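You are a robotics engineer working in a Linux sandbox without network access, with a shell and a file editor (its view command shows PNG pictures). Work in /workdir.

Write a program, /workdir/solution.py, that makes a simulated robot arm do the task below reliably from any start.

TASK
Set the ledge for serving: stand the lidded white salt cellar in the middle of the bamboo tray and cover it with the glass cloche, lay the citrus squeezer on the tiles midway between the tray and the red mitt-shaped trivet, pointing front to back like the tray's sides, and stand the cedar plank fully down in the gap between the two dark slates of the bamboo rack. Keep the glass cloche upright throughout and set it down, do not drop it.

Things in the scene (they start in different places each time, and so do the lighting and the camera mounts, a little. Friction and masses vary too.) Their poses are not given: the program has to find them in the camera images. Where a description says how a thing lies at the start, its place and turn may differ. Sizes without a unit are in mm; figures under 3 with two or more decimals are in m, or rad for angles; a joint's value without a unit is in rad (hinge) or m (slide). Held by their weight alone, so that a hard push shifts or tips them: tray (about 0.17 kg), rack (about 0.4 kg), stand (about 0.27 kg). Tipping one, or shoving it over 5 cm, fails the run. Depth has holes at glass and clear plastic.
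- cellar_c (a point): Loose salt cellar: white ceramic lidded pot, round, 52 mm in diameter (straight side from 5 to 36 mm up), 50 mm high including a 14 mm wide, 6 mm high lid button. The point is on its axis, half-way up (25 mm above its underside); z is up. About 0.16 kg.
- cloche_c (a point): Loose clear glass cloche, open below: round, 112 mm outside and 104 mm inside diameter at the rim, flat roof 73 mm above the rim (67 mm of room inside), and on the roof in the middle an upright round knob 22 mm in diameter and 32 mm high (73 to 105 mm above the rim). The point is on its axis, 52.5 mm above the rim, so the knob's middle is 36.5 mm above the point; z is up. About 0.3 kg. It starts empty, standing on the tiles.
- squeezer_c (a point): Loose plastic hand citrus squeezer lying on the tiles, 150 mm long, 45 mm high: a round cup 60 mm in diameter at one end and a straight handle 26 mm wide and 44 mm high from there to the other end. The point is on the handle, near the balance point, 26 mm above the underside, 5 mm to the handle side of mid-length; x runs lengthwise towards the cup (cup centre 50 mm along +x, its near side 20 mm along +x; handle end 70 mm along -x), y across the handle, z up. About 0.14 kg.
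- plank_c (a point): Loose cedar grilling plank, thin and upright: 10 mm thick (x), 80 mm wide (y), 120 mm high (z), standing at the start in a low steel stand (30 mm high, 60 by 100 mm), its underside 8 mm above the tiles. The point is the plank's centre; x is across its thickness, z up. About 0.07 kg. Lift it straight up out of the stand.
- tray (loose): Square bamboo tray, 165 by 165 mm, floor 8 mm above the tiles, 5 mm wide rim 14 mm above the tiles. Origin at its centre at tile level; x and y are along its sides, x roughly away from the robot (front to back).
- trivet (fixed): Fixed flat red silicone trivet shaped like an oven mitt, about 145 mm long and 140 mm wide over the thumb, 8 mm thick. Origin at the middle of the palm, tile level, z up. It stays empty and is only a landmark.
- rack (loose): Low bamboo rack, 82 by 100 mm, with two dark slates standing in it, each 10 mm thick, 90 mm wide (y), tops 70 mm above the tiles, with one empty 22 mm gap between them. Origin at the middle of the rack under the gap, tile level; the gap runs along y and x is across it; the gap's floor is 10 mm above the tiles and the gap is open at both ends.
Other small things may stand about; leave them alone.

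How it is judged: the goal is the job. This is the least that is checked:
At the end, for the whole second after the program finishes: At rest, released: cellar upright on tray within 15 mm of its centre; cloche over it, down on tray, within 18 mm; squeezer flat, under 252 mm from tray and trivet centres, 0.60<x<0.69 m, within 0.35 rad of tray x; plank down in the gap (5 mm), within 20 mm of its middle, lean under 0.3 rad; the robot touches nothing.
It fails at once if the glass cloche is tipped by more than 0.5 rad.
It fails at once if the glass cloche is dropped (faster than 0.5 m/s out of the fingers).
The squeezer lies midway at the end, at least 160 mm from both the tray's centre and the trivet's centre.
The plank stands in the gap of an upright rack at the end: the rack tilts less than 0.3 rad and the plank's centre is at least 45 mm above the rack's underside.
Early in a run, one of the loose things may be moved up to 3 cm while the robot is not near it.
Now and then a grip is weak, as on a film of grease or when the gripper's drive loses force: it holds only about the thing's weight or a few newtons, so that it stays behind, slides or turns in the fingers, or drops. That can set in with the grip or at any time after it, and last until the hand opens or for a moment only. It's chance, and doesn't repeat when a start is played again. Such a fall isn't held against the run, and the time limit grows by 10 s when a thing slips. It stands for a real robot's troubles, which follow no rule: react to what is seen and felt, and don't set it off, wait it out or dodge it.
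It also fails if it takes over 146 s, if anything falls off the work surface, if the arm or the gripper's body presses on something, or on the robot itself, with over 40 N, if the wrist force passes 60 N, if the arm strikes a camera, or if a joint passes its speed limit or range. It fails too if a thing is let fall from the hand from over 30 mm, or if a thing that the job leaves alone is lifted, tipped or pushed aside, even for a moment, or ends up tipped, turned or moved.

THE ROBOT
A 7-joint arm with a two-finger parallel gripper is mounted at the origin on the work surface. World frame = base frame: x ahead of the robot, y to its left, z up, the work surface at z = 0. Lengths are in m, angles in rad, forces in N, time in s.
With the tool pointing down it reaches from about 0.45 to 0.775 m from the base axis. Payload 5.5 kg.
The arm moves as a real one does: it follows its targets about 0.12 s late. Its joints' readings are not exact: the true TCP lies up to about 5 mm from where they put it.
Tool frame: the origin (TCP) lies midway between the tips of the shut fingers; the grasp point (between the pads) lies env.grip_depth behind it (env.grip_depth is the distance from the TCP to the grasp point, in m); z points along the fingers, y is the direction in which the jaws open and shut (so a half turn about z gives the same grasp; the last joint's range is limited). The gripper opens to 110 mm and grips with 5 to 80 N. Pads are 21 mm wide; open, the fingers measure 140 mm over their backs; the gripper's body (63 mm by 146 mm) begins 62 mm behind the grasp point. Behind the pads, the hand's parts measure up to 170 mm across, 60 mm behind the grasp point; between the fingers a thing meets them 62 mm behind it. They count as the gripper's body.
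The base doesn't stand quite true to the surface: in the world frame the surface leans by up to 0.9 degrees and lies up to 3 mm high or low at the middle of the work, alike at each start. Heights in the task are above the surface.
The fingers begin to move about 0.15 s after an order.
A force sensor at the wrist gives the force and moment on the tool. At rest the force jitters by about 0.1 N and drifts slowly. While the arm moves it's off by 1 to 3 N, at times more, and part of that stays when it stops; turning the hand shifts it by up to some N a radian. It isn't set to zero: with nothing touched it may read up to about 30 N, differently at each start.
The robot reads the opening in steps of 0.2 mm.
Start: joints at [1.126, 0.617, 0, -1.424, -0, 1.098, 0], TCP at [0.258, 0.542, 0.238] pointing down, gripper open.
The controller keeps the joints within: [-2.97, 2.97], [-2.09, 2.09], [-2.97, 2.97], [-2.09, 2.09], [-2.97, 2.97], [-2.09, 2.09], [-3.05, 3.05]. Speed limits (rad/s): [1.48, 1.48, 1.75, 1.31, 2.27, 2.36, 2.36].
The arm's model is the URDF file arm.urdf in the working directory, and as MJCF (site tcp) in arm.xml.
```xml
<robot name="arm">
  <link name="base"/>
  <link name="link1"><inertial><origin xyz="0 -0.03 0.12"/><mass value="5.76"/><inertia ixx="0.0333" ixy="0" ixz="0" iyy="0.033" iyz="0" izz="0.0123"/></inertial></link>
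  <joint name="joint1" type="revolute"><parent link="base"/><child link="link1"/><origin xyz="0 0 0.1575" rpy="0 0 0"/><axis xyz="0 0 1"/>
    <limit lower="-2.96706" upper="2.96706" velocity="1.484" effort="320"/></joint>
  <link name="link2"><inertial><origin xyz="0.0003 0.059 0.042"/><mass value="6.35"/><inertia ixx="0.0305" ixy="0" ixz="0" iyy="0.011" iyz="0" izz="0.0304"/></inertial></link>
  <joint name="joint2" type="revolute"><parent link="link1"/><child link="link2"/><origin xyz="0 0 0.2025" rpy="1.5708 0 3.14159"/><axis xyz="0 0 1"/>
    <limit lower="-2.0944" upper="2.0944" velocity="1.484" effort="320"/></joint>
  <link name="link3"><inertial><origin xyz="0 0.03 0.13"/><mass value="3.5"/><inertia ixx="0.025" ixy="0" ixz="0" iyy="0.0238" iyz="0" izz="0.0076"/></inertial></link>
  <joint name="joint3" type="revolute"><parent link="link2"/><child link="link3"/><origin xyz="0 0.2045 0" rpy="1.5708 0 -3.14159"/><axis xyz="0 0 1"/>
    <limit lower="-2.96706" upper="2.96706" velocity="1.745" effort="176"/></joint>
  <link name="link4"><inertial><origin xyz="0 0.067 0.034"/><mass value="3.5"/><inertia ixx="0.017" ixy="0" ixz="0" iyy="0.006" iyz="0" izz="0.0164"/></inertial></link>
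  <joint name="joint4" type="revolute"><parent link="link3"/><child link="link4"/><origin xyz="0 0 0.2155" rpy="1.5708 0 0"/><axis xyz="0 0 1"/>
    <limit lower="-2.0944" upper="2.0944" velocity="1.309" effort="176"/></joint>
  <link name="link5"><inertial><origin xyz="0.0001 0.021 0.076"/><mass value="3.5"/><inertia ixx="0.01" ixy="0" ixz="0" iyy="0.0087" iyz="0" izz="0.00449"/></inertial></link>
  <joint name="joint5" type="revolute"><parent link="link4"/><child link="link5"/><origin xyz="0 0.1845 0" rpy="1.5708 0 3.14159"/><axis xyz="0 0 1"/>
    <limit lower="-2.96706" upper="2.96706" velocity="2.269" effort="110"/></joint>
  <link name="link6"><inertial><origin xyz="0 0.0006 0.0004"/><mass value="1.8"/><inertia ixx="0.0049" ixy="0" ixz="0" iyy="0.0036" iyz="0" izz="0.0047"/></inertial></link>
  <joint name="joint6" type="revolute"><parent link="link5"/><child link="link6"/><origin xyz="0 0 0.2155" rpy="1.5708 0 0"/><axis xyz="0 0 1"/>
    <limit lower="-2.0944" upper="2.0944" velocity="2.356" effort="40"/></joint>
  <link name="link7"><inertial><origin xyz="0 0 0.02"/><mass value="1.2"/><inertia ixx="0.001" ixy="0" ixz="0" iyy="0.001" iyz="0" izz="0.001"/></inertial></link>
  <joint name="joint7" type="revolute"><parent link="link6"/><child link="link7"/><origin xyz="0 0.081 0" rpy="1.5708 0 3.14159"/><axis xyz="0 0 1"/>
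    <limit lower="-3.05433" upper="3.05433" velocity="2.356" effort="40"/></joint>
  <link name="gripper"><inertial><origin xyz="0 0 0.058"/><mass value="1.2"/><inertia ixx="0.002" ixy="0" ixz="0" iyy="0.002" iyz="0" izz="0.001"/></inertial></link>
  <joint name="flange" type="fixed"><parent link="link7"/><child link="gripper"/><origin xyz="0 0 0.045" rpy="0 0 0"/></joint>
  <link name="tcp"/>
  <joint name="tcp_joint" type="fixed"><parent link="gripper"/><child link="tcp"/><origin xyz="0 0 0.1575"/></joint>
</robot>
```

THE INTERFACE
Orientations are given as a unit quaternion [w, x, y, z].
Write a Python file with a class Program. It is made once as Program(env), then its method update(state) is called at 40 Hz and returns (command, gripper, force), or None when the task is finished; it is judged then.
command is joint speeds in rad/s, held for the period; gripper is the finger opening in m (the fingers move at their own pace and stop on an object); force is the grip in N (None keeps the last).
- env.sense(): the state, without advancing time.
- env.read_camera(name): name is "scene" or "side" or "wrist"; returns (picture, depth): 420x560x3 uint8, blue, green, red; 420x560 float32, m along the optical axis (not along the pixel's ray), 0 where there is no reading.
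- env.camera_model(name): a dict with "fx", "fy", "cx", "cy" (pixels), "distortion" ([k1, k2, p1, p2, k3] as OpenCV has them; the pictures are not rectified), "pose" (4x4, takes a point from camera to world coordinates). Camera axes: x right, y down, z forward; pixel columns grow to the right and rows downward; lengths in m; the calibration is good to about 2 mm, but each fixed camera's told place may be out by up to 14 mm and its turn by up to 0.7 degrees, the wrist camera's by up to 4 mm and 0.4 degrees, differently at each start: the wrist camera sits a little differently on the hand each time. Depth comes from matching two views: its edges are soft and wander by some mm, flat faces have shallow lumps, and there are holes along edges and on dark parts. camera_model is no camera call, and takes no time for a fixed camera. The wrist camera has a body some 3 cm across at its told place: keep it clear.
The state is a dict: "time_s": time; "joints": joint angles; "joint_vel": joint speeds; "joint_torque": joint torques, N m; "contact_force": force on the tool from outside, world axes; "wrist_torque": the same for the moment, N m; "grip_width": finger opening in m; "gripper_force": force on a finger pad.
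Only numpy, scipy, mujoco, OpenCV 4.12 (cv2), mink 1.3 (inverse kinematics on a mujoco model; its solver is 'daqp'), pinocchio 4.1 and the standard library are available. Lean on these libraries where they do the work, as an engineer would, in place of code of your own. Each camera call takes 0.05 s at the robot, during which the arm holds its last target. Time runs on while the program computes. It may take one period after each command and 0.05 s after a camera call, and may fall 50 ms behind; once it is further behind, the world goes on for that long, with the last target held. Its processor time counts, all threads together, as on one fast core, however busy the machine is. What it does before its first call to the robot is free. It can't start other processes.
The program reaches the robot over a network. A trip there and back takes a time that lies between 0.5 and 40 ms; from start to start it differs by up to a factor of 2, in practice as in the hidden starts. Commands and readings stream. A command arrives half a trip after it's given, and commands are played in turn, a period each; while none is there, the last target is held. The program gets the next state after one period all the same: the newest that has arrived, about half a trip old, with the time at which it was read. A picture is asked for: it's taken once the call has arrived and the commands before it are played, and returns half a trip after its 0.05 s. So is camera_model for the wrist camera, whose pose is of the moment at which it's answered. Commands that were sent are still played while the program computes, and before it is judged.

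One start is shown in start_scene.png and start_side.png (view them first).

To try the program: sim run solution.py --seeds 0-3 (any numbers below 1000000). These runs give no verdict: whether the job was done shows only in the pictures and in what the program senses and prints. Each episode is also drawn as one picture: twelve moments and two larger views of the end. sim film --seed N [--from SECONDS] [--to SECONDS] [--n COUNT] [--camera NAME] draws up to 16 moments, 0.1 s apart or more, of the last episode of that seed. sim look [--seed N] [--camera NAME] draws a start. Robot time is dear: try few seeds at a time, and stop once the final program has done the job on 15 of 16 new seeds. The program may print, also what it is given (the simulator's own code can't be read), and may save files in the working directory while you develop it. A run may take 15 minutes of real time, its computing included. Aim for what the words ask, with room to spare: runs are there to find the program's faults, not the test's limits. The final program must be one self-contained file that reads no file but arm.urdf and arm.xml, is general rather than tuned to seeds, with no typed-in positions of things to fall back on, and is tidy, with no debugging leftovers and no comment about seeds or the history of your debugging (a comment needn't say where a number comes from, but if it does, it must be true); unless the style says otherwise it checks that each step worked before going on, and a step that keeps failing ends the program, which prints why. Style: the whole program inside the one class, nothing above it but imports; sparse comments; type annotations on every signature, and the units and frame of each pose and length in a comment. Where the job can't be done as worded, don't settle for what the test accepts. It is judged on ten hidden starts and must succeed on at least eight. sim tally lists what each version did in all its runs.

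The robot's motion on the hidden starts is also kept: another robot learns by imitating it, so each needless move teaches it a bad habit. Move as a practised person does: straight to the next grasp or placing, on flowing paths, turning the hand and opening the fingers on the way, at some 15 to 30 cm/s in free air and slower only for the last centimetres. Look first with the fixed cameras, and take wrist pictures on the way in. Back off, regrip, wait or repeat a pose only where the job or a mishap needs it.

View /workdir/start_scene.png

View /workdir/start_side.png

```bash
cd /workdir; ls -la; cat arm.xml; sim --help; sim run --help; sim look --help; sim film --help; nproc; python -V
```

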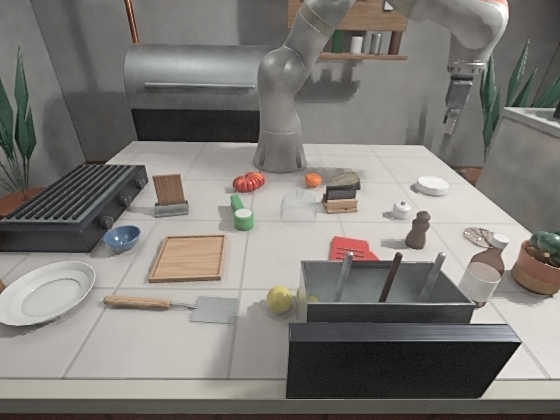

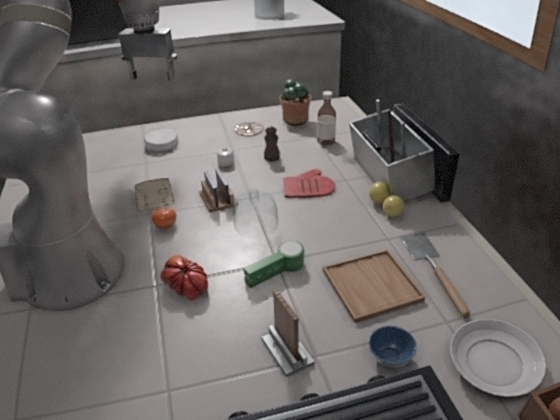

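```text
total 644
drwxr-xr-x  3 agent agent   4096 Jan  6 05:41 .
drwxr-xr-x 23 root  root    4096 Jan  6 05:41 ..
-rw-r--r--  1 agent agent   3287 Jan  1  1970 arm.urdf
-rw-r--r--  1 agent agent   2241 Jan  1  1970 arm.xml
drwxr-xr-x  2 agent agent   4096 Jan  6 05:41 pics
-rw-r--r--  1 agent agent 309108 Jan  1  1970 start_scene.png
-rw-r--r--  1 agent agent 325827 Jan  1  1970 start_side.png
<mujoco model="arm">
  <compiler angle="radian" eulerseq="XYZ"/>
  <worldbody>
    <body name="link1" pos="0 0 0.1575" euler="0 0 0">
      <joint name="joint1" axis="0 0 1" range="-2.96706 2.96706" armature="6.61"/>
      <inertial pos="0 -0.03 0.12" mass="5.76" fullinertia="0.0333 0.033 0.0123 0 0 0"/>
      <body name="link2" pos="0 0 0.2025" euler="1.5708 0 3.14159">
        <joint name="joint2" axis="0 0 1" range="-2.0944 2.0944" armature="6.61"/>
        <inertial pos="0.0003 0.059 0.042" mass="6.35" fullinertia="0.0305 0.011 0.0304 0 0 0"/>
        <body name="link3" pos="0 0.2045 0" euler="1.5708 0 -3.14159">
          <joint name="joint3" axis="0 0 1" range="-2.96706 2.96706" armature="3.13"/>
          <inertial pos="0 0.03 0.13" mass="3.5" fullinertia="0.025 0.0238 0.0076 0 0 0"/>
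          <body name="link4" pos="0 0 0.2155" euler="1.5708 0 0">
            <joint name="joint4" axis="0 0 1" range="-2.0944 2.0944" armature="3.13"/>
            <inertial pos="0 0.067 0.034" mass="3.5" fullinertia="0.017 0.006 0.0164 0 0 0"/>
            <body name="link5" pos="0 0.1845 0" euler="1.5708 0 3.14159">
              <joint name="joint5" axis="0 0 1" range="-2.96706 2.96706" armature="1.76"/>
              <inertial pos="0.0001 0.021 0.076" mass="3.5" fullinertia="0.01 0.0087 0.00449 0 0 0"/>
              <body name="link6" pos="0 0 0.2155" euler="1.5708 0 0">
                <joint name="joint6" axis="0 0 1" range="-2.0944 2.0944" armature="0.514"/>
                <inertial pos="0 0.0006 0.0004" mass="1.8" fullinertia="0.0049 0.0036 0.0047 0 0 0"/>
                <body name="link7" pos="0 0.081 0" euler="1.5708 0 3.14159">
                  <joint name="joint7" axis="0 0 1" range="-3.05433 3.05433" armature="0.504"/>
                  <inertial pos="0 0 0.02" mass="1.2" fullinertia="0.001 0.001 0.001 0 0 0"/>
                  <body name="gripper" pos="0 0 0.045" euler="0 0 0">
                    <inertial pos="0 0 0.058" mass="1.2" diaginertia="0.002 0.002 0.001"/>
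                    <site name="tcp" pos="0 0 0.1575"/>
                  </body>
                </body>
              </body>
            </body>
          </body>
        </body>
      </body>
    </body>
  </worldbody>
</mujoco>usage: sim [-h] {run,look,film,tally} ...

positional arguments:
  {run,look,film,tally}

options:
  -h, --help            show this help message and exit
usage: sim run [-h] [--seeds SEEDS] [--film] program

positional arguments:
  program

options:
  -h, --help     show this help message and exit
  --seeds SEEDS
  --film
usage: sim look [-h] [--seed SEED] [--camera CAMERA]

options:
  -h, --help       show this help message and exit
  --seed SEED
  --camera CAMERA
usage: sim film [-h] [--seed SEED] [--from START] [--to STOP] [--n N]
                [--camera CAMERA]

options:
  -h, --help       show this help message and exit
  --seed SEED
  --from START
  --to STOP
  --n N
  --camera CAMERA
4
Python 3.13.15
```

```bash
cd /workdir; mkdir -p d; cat > cap.py <<'E'
import numpy as np, pickle, time, os
class Program:
    def __init__(s, env):
        s.env=env
    def update(s, st):
        o={'st':st,'gd':s.env.grip_depth}
        for n in ('scene','side','wrist'):
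            o[n]=[s.env.read_camera(n) for _ in range(2)]; o[n+'_m']=s.env.camera_model(n)
        f='/workdir/d/cap_%d.pkl'%time.time_ns()
        pickle.dump(o,open(f,'wb')); print(f, st, s.env.grip_depth, [o[n+'_m'] for n in ('scene','side','wrist')], [a for a in dir(s.env) if a[0]!='_'])
        return None
E
time sim run cap.py --seeds 0-0; ls d pics
```

```text
seed 0: ran (1.67 s)
  peaks (forces smoothed over 0.04 s; joint_speed as a share of its limit): {'wrist_N': 0.04, 'joint_speed': 0.0}
  printed:
    /workdir/d/cap_1799214163443984570.pkl {'time_s': 0.0, 'joints': array([ 1.12599716e+00,  6.17298740e-01,  5.16448611e-06, -1.42439861e+00,
            7.45003796e-08,  1.09829281e+00,  5.03660210e-06]), 'joint_vel': array([-2.87650633e-03, -1.09879266e-03, -2.52302917e-03, -8.29532481e-05,
            1.65922732e-03,  4.98094228e-03,  4.86483903e-04]), 'joint_torque': array([-2.18479062e-02, -5.98023658e+01, -4.73967867e-01,  2.49918867e+01,
           -6.47693362e-01, -7.86951735e-02,  9.99993850e-03]), 'contact_force': array([  6.9793489 ,  13.50817866, -22.63218655]), 'wrist_torque': array([ 0.59444077, -0.07108353,  0.13840638]), 'gripper_force': 0.0, 'grip_width': 0.110495} 0.0125 [{'fx': 294.32168520239986, 'fy': 294.32168520239986, 'cx': 278.3425520570692, 'cy': 209.64289593367258, 'distortion': array([-0.00204167,  0.        ,  0.        ,  0.        ,  0.        ]), 'pose': array([[ 3.66859375e-02,  5.50881572e-01, -8.33776730e-01,
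             1.19284617e+00],
           [ 9.99326375e-01, -1.94146158e-02,  3.11427147e-02,
            -2.00409500e-02],
           [ 9.68492777e-04, -8.34357577e-01, -5.51222728e-01,
             5.18448140e-01],
           [ 0.00000000e+00,  0.00000000e+00,  0.00000000e+00,
             1.00000000e+00]])}, {'fx': 491.5384299514915, 'fy': 491.5384299514915, 'cx': 288.07971696283533, 'cy': 207.03243677193095, 'distortion': array([-0.15115884,  0.        ,  0.        ,  0.        ,  0.        ]), 'pose': array([[ 9.62770185e-01, -1.56847809e-01,  2.20164338e-01,
             2.74751988e-01],
           [-2.70319480e-01, -5.55685879e-01,  7.86219170e-01,
            -9.02157800e-01],
           [-9.74540671e-04, -8.16463085e-01, -5.77396814e-01,
             7.22291269e-01],
           [ 0.00000000e+00,  0.00000000e+00,  0.00000000e+00,
             1.00000000e+00]])}, {'fx': 420.8186392848683, 'fy': 420.8186392848683, 'cx': 281.53020408065464, 'cy': 207.00061493250334, 'distortion': array([-0.04911958,  0.        ,  0.        ,  0.        ,  0.        ]), 'pose': array([[ 9.02562107e-01, -4.13412460e-01, -1.20298716e-01,
             2.67853877e-01],
           [-4.30558911e-01, -8.67145821e-01, -2.50354048e-01,
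             6.16589372e-01],
           [-8.17045613e-04,  2.77755761e-01, -9.60651378e-01,
             3.74901524e-01],
           [ 0.00000000e+00,  0.00000000e+00,  0.00000000e+00,
             1.00000000e+00]])}] ['MotionError', 'camera_model', 'grip_depth', 'read_camera', 'sense']
1 run
d:
cap_1799214163443984570.pkl

pics:

real	0m3.747s
user	0m0.022s
sys	0m0.007s
```

```bash
cd /workdir; sim run cap.py --seeds 1-15 | grep -c ran; ls d pics; python - <<'E'
import glob,os,pickle,cv2,numpy as np
fs=sorted(glob.glob('d/cap_*'))
for i,f in enumerate(fs): os.rename(f,f'd/s{i}.pkl')
O=[pickle.load(open(f'd/s{i}.pkl','rb')) for i in range(len(fs))]
for n in ('scene','side'):
    cv2.imwrite(f'd/{n}.png',np.vstack([np.hstack([O[r*3+c][n][0][0] for c in range(3)]) for r in range(3)]))
o=O[0]
cv2.imwrite('d/dep.png',np.vstack([np.hstack([o[n][0][0] for n in ('scene','side','wrist')]),np.hstack([cv2.applyColorMap(np.clip(o[n][0][1]*150,0,255).astype('uint8'),cv2.COLORMAP_TURBO)*(o[n][0][1]>0)[...,None] for n in ('scene','side','wrist')])]).astype('uint8'))
for o in O: print(o['scene_m']['pose'][:3,3],o['side_m']['pose'][:3,3],o['wrist_m']['pose'][:3,3])
E
```

View /workdir/d/scene.png

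View /workdir/d/side.png

View /workdir/d/dep.png

```text
15
d:
cap_1799214163443984570.pkl
cap_1799214520161816234.pkl
cap_1799214520180101987.pkl
cap_1799214520187622193.pkl
cap_1799214520205047155.pkl
cap_1799214524627470838.pkl
cap_1799214524629000550.pkl
cap_1799214524635089194.pkl
cap_1799214524657114340.pkl
cap_1799214528898791174.pkl
cap_1799214528954402363.pkl
cap_1799214528962551609.pkl
cap_1799214528995010522.pkl
cap_1799214532542288530.pkl
cap_1799214532800514944.pkl
cap_1799214532815573675.pkl

pics:
[ 1.19284617 -0.02004095  0.51844814] [ 0.27475199 -0.9021578   0.72229127] [0.26785388 0.61658937 0.37490152]
[ 1.20948101 -0.00766042  0.4960786 ] [ 0.27321828 -0.87941719  0.76062561] [0.26784859 0.61659074 0.3749018 ]
[ 1.19887367 -0.03957659  0.47257426] [ 0.27461745 -0.88850767  0.7375364 ] [0.26785327 0.61658981 0.37490244]
[ 1.21131737 -0.02127528  0.49805955] [ 0.25414134 -0.87059096  0.72654727] [0.26785224 0.61659003 0.37490231]
[1.20806539 0.0014465  0.50433839] [ 0.28995444 -0.91825673  0.7525246 ] [0.26785473 0.61658951 0.37490267]
[ 1.19634914 -0.01918802  0.50982597] [ 0.27171758 -0.89389322  0.74178723] [0.26785323 0.61658988 0.37490265]
[ 1.2305344  -0.01648522  0.4735095 ] [ 0.28734277 -0.90449141  0.76646854] [0.26784826 0.61659112 0.37490287]
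[ 1.18473716 -0.03105612  0.47452727] [ 0.25447809 -0.9017077   0.74770521] [0.26785457 0.61659014 0.37490468]
[ 1.2029093  -0.02736285  0.50101583] [ 0.25329045 -0.8925035   0.74756631] [0.26784881 0.61659058 0.37490133]
[ 1.19783065 -0.00780776  0.50619004] [ 0.25514999 -0.87822539  0.76082433] [0.26785052 0.61659022 0.37490156]
[ 1.18602007 -0.00169091  0.49723338] [ 0.28459012 -0.9044916   0.77353847] [0.26785013 0.61659077 0.37490321]
[ 1.19580705 -0.00806134  0.50029154] [ 0.29138191 -0.87598259  0.76625273] [0.26785324 0.61658936 0.37490088]
[ 1.19534315 -0.00897911  0.4872463 ] [ 0.28647676 -0.88286121  0.74205235] [0.26785099 0.61658916 0.3748984 ]
[ 1.19196378 -0.04377482  0.48157345] [ 0.2691249  -0.88580497  0.75410393] [0.26785154 0.61659115 0.37490567]
[ 1.21310685 -0.01293035  0.50332565] [ 0.26144959 -0.89522063  0.76032441] [0.26784963 0.61658969 0.37489911]
[ 1.2091949  -0.02410091  0.49285662] [ 0.26497928 -0.90472806  0.74143659] [0.2678513  0.61658954 0.37489994]
```

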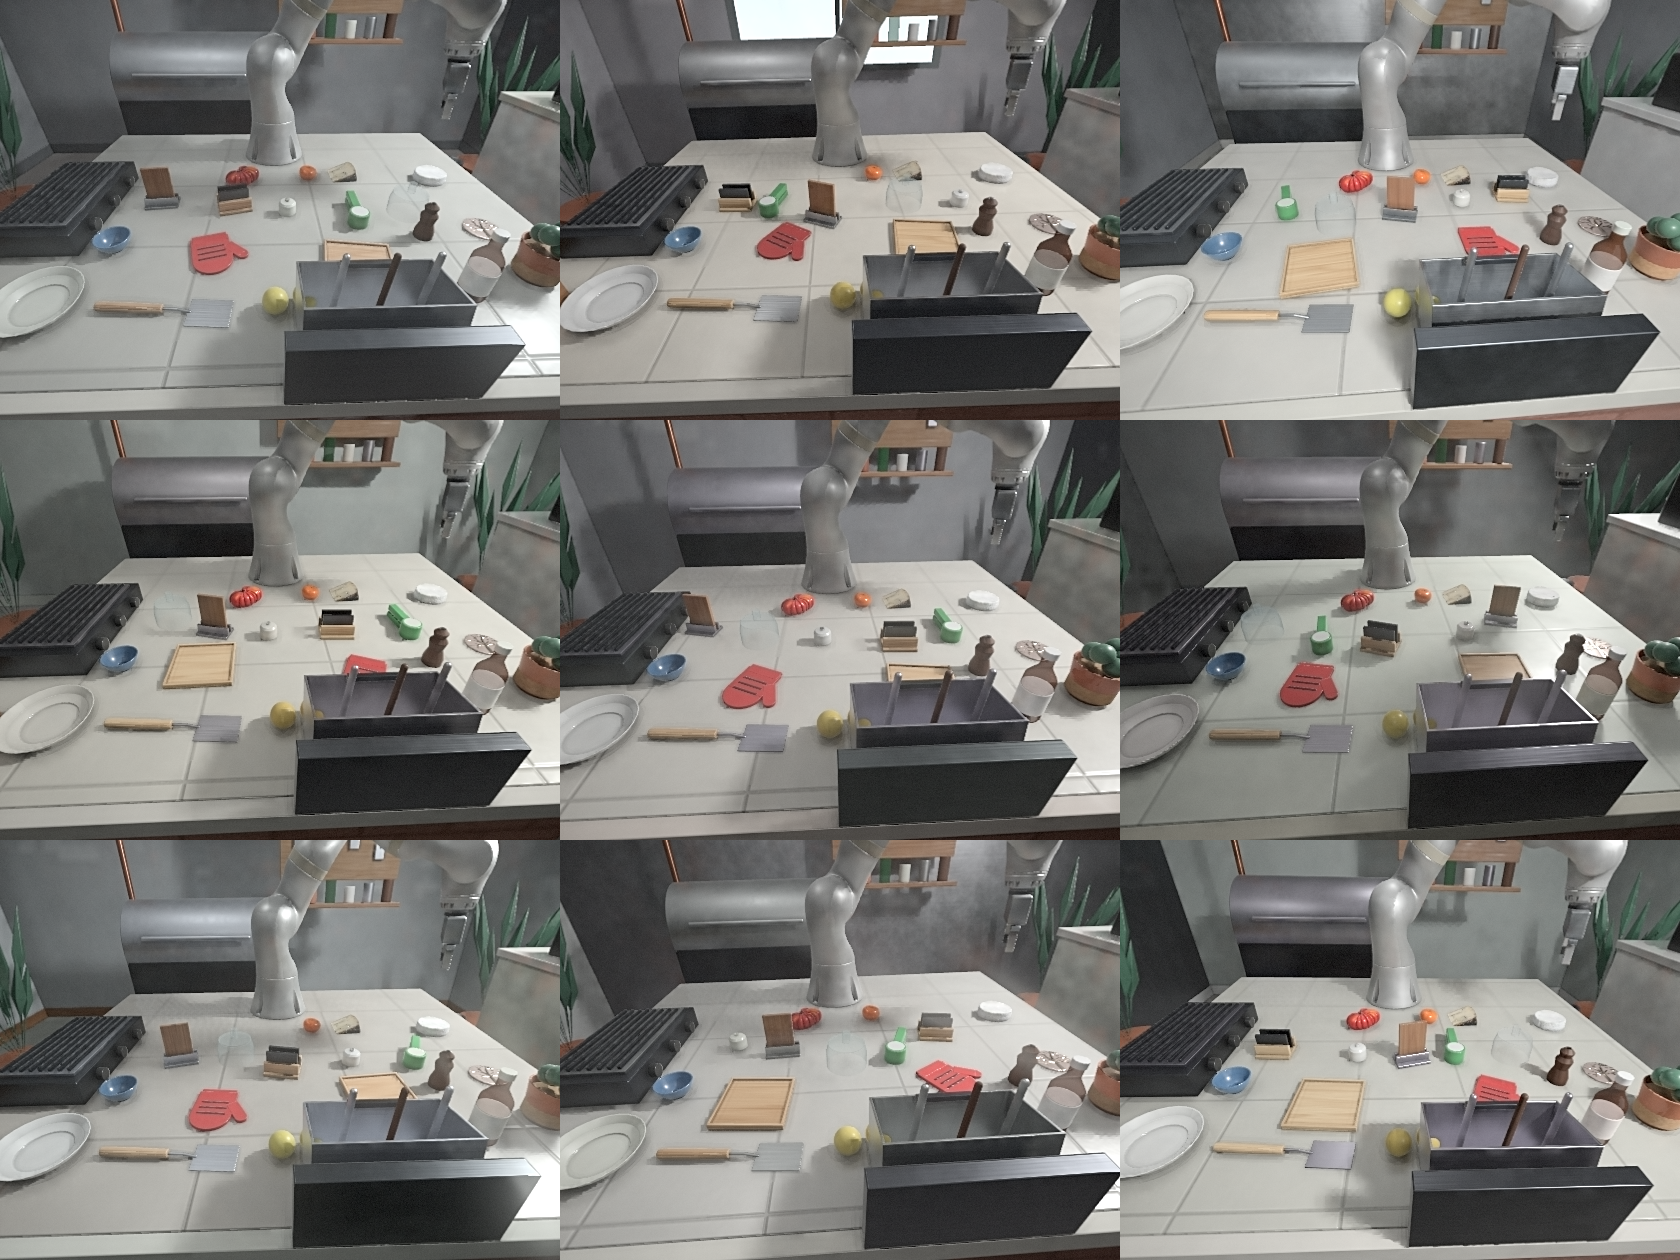

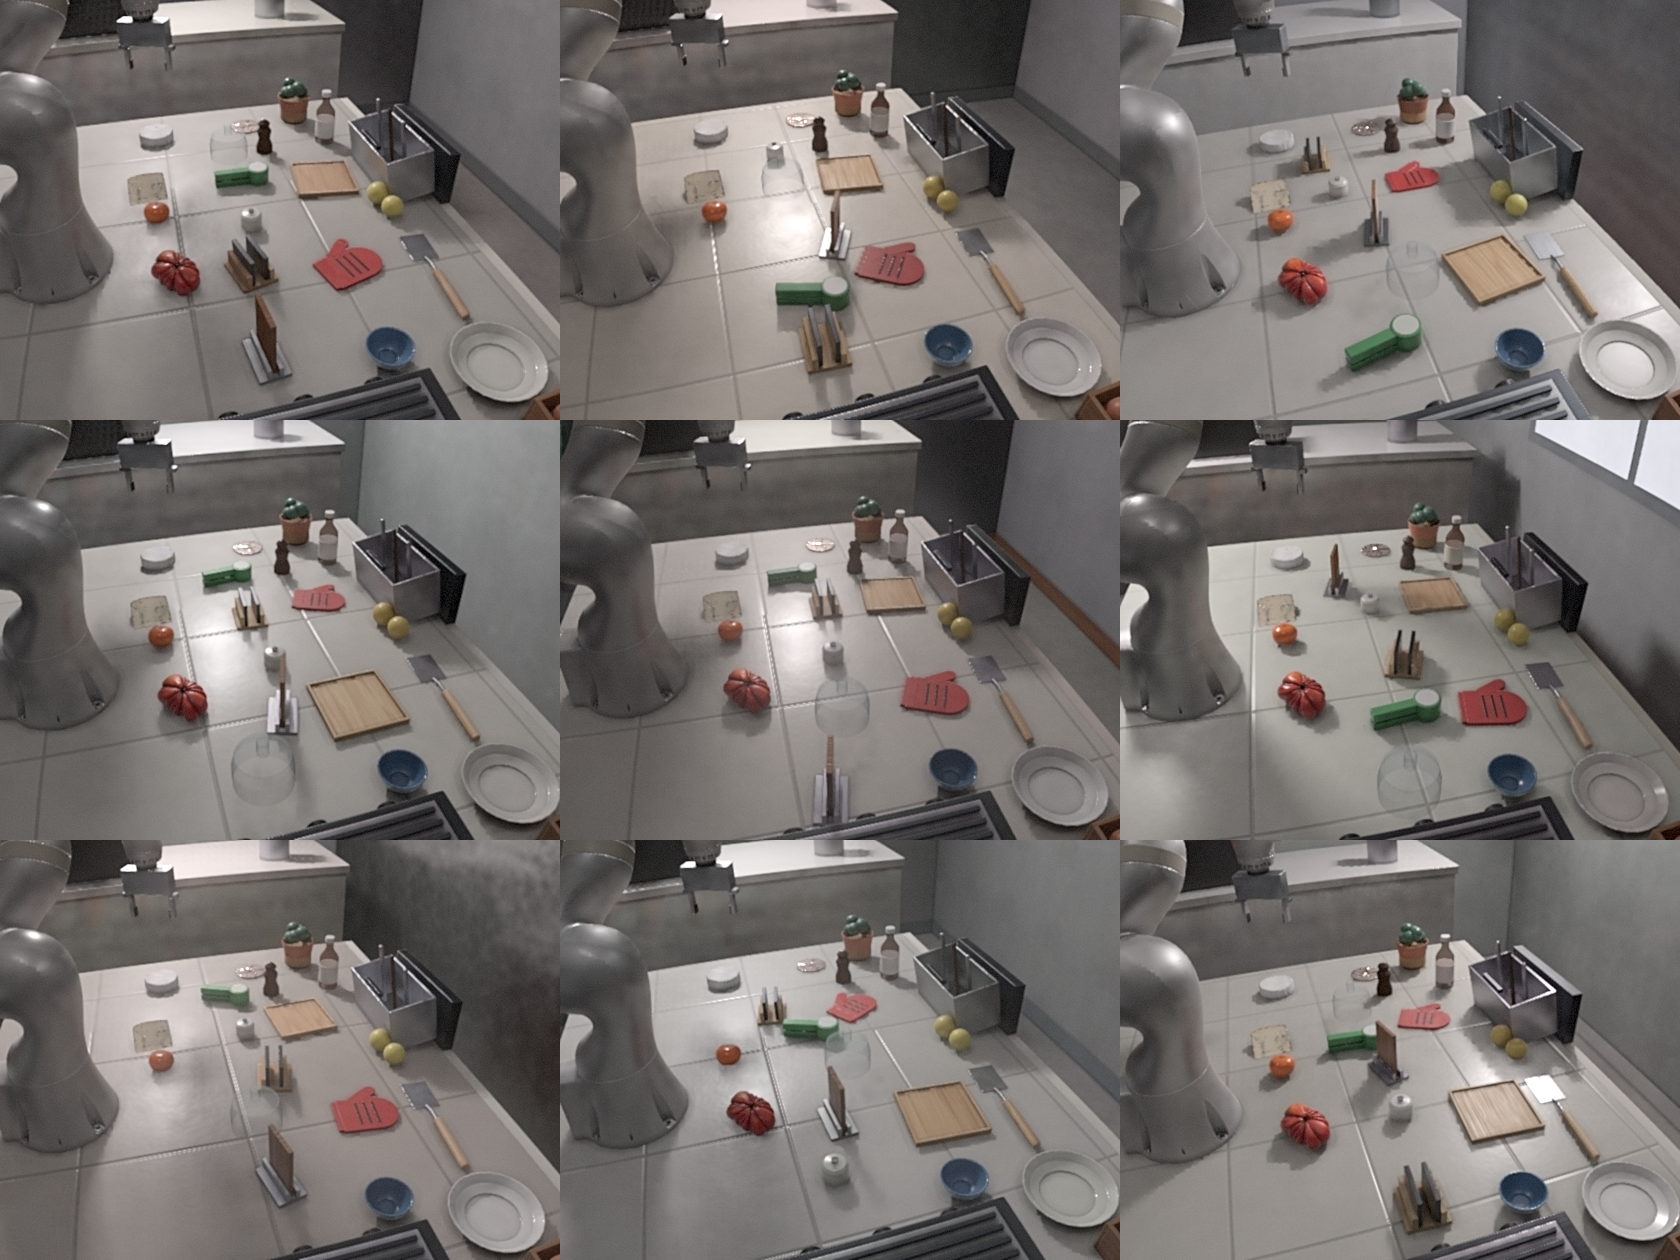

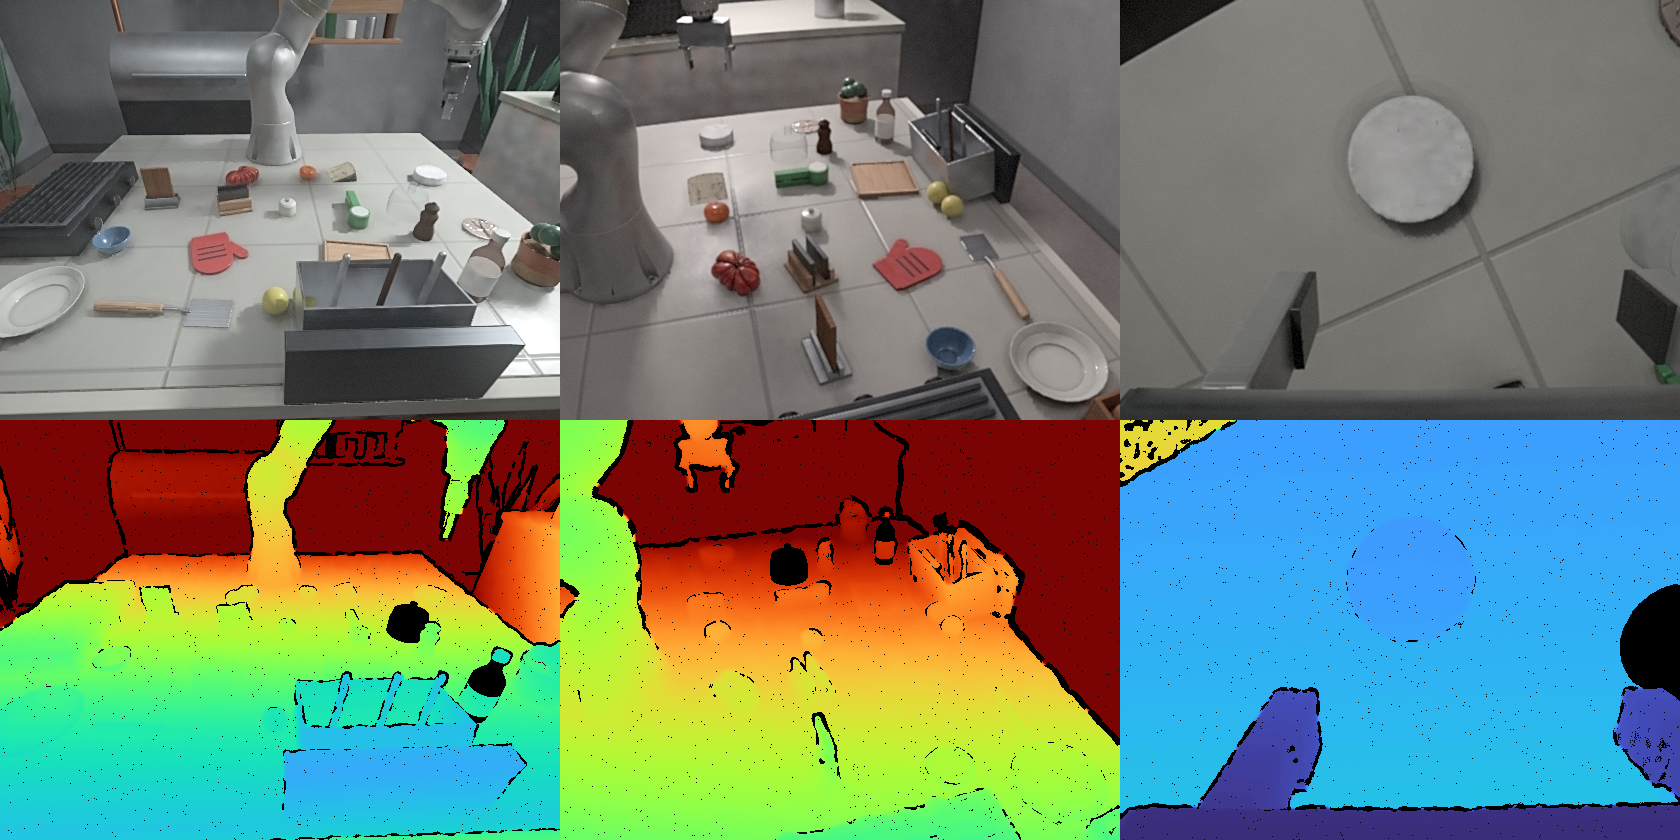

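```bash
cd /workdir; cat > u.py <<'E'
import pickle,cv2,numpy as np,mujoco
np.set_printoptions(precision=4,suppress=True,linewidth=160)
def rays(m):
    K=np.array([[m['fx'],0,m['cx']],[0,m['fy'],m['cy']],[0,0,1]])
    u,v=np.meshgrid(np.arange(560.),np.arange(420.))
    r=cv2.undistortPoints(np.stack([u,v],-1).reshape(-1,1,2),K,m['distortion']).reshape(420,560,2)
    return np.dstack([r,np.ones((420,560))])
def cloud(m,d): return (rays(m)*d[...,None])@m['pose'][:3,:3].T+m['pose'][:3,3]
def plane(P):
    A=np.c_[P[:,:2],np.ones(len(P))];k=abs(P[:,2])<.04
    for t in (.015,.008,.005,.004):
        c=np.linalg.lstsq(A[k],P[k,2],rcond=None)[0];k=abs(A@c-P[:,2])<t
    return c,np.std((A@c-P[:,2])[k])
M=mujoco.MjModel.from_xml_path('arm.xml');D=mujoco.MjData(M)
def fk(q):
    D.qpos[:]=q;mujoco.mj_kinematics(M,D);T=np.eye(4);T[:3,:3]=D.site_xmat[0].reshape(3,3);T[:3,3]=D.site_xpos[0];return T
E
python - <<'E'
from u import *
rows=[]
for i in range(16):
    o=pickle.load(open(f'd/s{i}.pkl','rb'));row=[]
    if i<2: T=fk(o['st']['joints']);print(T,np.linalg.inv(T)@o['wrist_m']['pose'],{k:v for k,v in o['wrist_m'].items() if k!='pose'})
    for n in ('scene','side','wrist'):
        im,d=o[n][0];P=cloud(o[n+'_m'],d)
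        k=(d>0)&(P[...,0]>.2)&(P[...,0]<.85)&(abs(P[...,1])<.55)
        if n=='wrist':k=d>.25
        c,s=plane(P[k]);print(i,n,c,round(s,4),end=' | ')
        if n=='wrist':continue
        p=P[k];h=p[:,2]-p[:,:2]@c[:2]-c[2];od=np.argsort(h);od=od[h[od]<.2]
        A=np.zeros((660,390,3),'uint8');B=A.copy();col=cv2.applyColorMap(np.clip(h*2000+20,0,255).astype('uint8')[:,None],cv2.COLORMAP_TURBO)[:,0]
        for dx in (0,1):
          for dy in (0,1):
            r=np.clip(((.55-p[od,1])*600).astype(int)+dy,0,659);cc=np.clip(((p[od,0]-.2)*600).astype(int)+dx,0,389)
            A[r,cc]=im[k][od];B[r,cc]=col[od]
        row+=[A,B]
    print()
    rows.append(np.hstack(row))
cv2.imwrite('d/top.png',np.vstack([rows[1],rows[6]]))
E
```

View /workdir/d/top.png

```text
[[-0.4303 -0.9027  0.0007  0.2582]
 [-0.9027  0.4303  0.0014  0.5416]
 [-0.0016  0.     -1.      0.2375]
 [ 0.      0.      0.      1.    ]] [[ 0.0003  0.9602  0.2793 -0.072 ]
 [-1.      0.0001  0.0009  0.0235]
 [ 0.0008 -0.2793  0.9602 -0.1373]
 [ 0.      0.      0.      1.    ]] {'fx': 420.8186392848683, 'fy': 420.8186392848683, 'cx': 281.53020408065464, 'cy': 207.00061493250334, 'distortion': array([-0.0491,  0.    ,  0.    ,  0.    ,  0.    ])}
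0 scene [-0.0122 -0.0021  0.0196] 0.0016 | 0 side [-0.0131 -0.0054  0.0033] 0.0019 | 0 wrist [-0.0177 -0.0176  0.0076] 0.0008 | 
[[-0.4303 -0.9027  0.0007  0.2582]
 [-0.9027  0.4303  0.0014  0.5416]
 [-0.0016  0.     -1.      0.2375]
 [ 0.      0.      0.      1.    ]] [[ 0.0003  0.9602  0.2793 -0.072 ]
 [-1.      0.0001  0.0009  0.0235]
 [ 0.0008 -0.2793  0.9602 -0.1373]
 [ 0.      0.      0.      1.    ]] {'fx': 420.8186392848683, 'fy': 420.8186392848683, 'cx': 281.53020408065464, 'cy': 207.00061493250334, 'distortion': array([-0.0491,  0.    ,  0.    ,  0.    ,  0.    ])}
1 scene [-0.0044  0.0006 -0.0048] 0.0016 | 1 side [ 0.0067 -0.0059  0.001 ] 0.0019 | 1 wrist [-0.0091 -0.02    0.0046] 0.0008 | 
2 scene [-0.0027 -0.0047 -0.005 ] 0.0017 | 2 side [-0.0075 -0.013  -0.007 ] 0.002 | 2 wrist [-0.014  -0.0199  0.0079] 0.0008 | 
3 scene [-0.0014 -0.0149 -0.0082] 0.0017 | 3 side [ 0.0018 -0.0218 -0.0104] 0.0019 | 3 wrist [-0.0155 -0.0193  0.0086] 0.0008 | 
4 scene [-0.0111 -0.0101  0.0157] 0.0016 | 4 side [-0.0081 -0.0041  0.0011] 0.002 | 4 wrist [-0.014  -0.0202  0.0037] 0.0008 | 
5 scene [ 0.0011 -0.0097  0.0016] 0.0017 | 5 side [ 0.0064 -0.0118  0.0002] 0.002 | 5 wrist [-0.0148 -0.0199  0.0108] 0.0008 | 
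6 scene [ 0.0032 -0.0194 -0.0118] 0.0017 | 6 side [-0.0075 -0.0159  0.0002] 0.002 | 6 wrist [-0.0093 -0.0214  0.0067] 0.0008 | 
7 scene [-0.0105 -0.0077  0.0051] 0.0017 | 7 side [-0.002  -0.0102  0.0033] 0.002 | 7 wrist [-0.0124 -0.0231  0.0106] 0.0008 | 
8 scene [-0.0087 -0.016   0.0065] 0.0018 | 8 side [ 0.0013 -0.0056  0.0056] 0.002 | 8 wrist [-0.0114 -0.0189  0.0025] 0.0008 | 
9 scene [ 0.0037 -0.0169 -0.0163] 0.0017 | 9 side [-0.0032 -0.0126  0.002 ] 0.002 | 9 wrist [-0.0153 -0.0185  0.0097] 0.0008 | 
10 scene [-0.0102 -0.0139  0.0022] 0.0016 | 10 side [-0.0017 -0.0078  0.013 ] 0.002 | 10 wrist [-0.0073 -0.0224  0.0055] 0.0008 | 
11 scene [ 0.0014 -0.0054 -0.0017] 0.0016 | 11 side [-0.0068 -0.0038  0.0113] 0.0019 | 11 wrist [-0.0149 -0.0175  0.0023] 0.0008 | 
12 scene [-0.001  -0.0023 -0.0035] 0.0016 | 12 side [-0.0063 -0.0025 -0.0046] 0.002 | 12 wrist [-0.009  -0.0155  0.0033] 0.0008 | 
13 scene [-0.0026 -0.0029 -0.0106] 0.0017 | 13 side [-0.0075 -0.0104 -0.0047] 0.002 | 13 wrist [-0.0171 -0.0231  0.0099] 0.0008 | 
14 scene [ 0.0016 -0.0134 -0.0041] 0.0017 | 14 side [-0.0111 -0.0106  0.0066] 0.002 | 14 wrist [-0.0073 -0.017   0.003 ] 0.0008 | 
15 scene [-0.0016 -0.0002 -0.0033] 0.0017 | 15 side [ 0.0034 -0.014  -0.009 ] 0.002 | 15 wrist [-0.014  -0.0165  0.0055] 0.0008 |
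```

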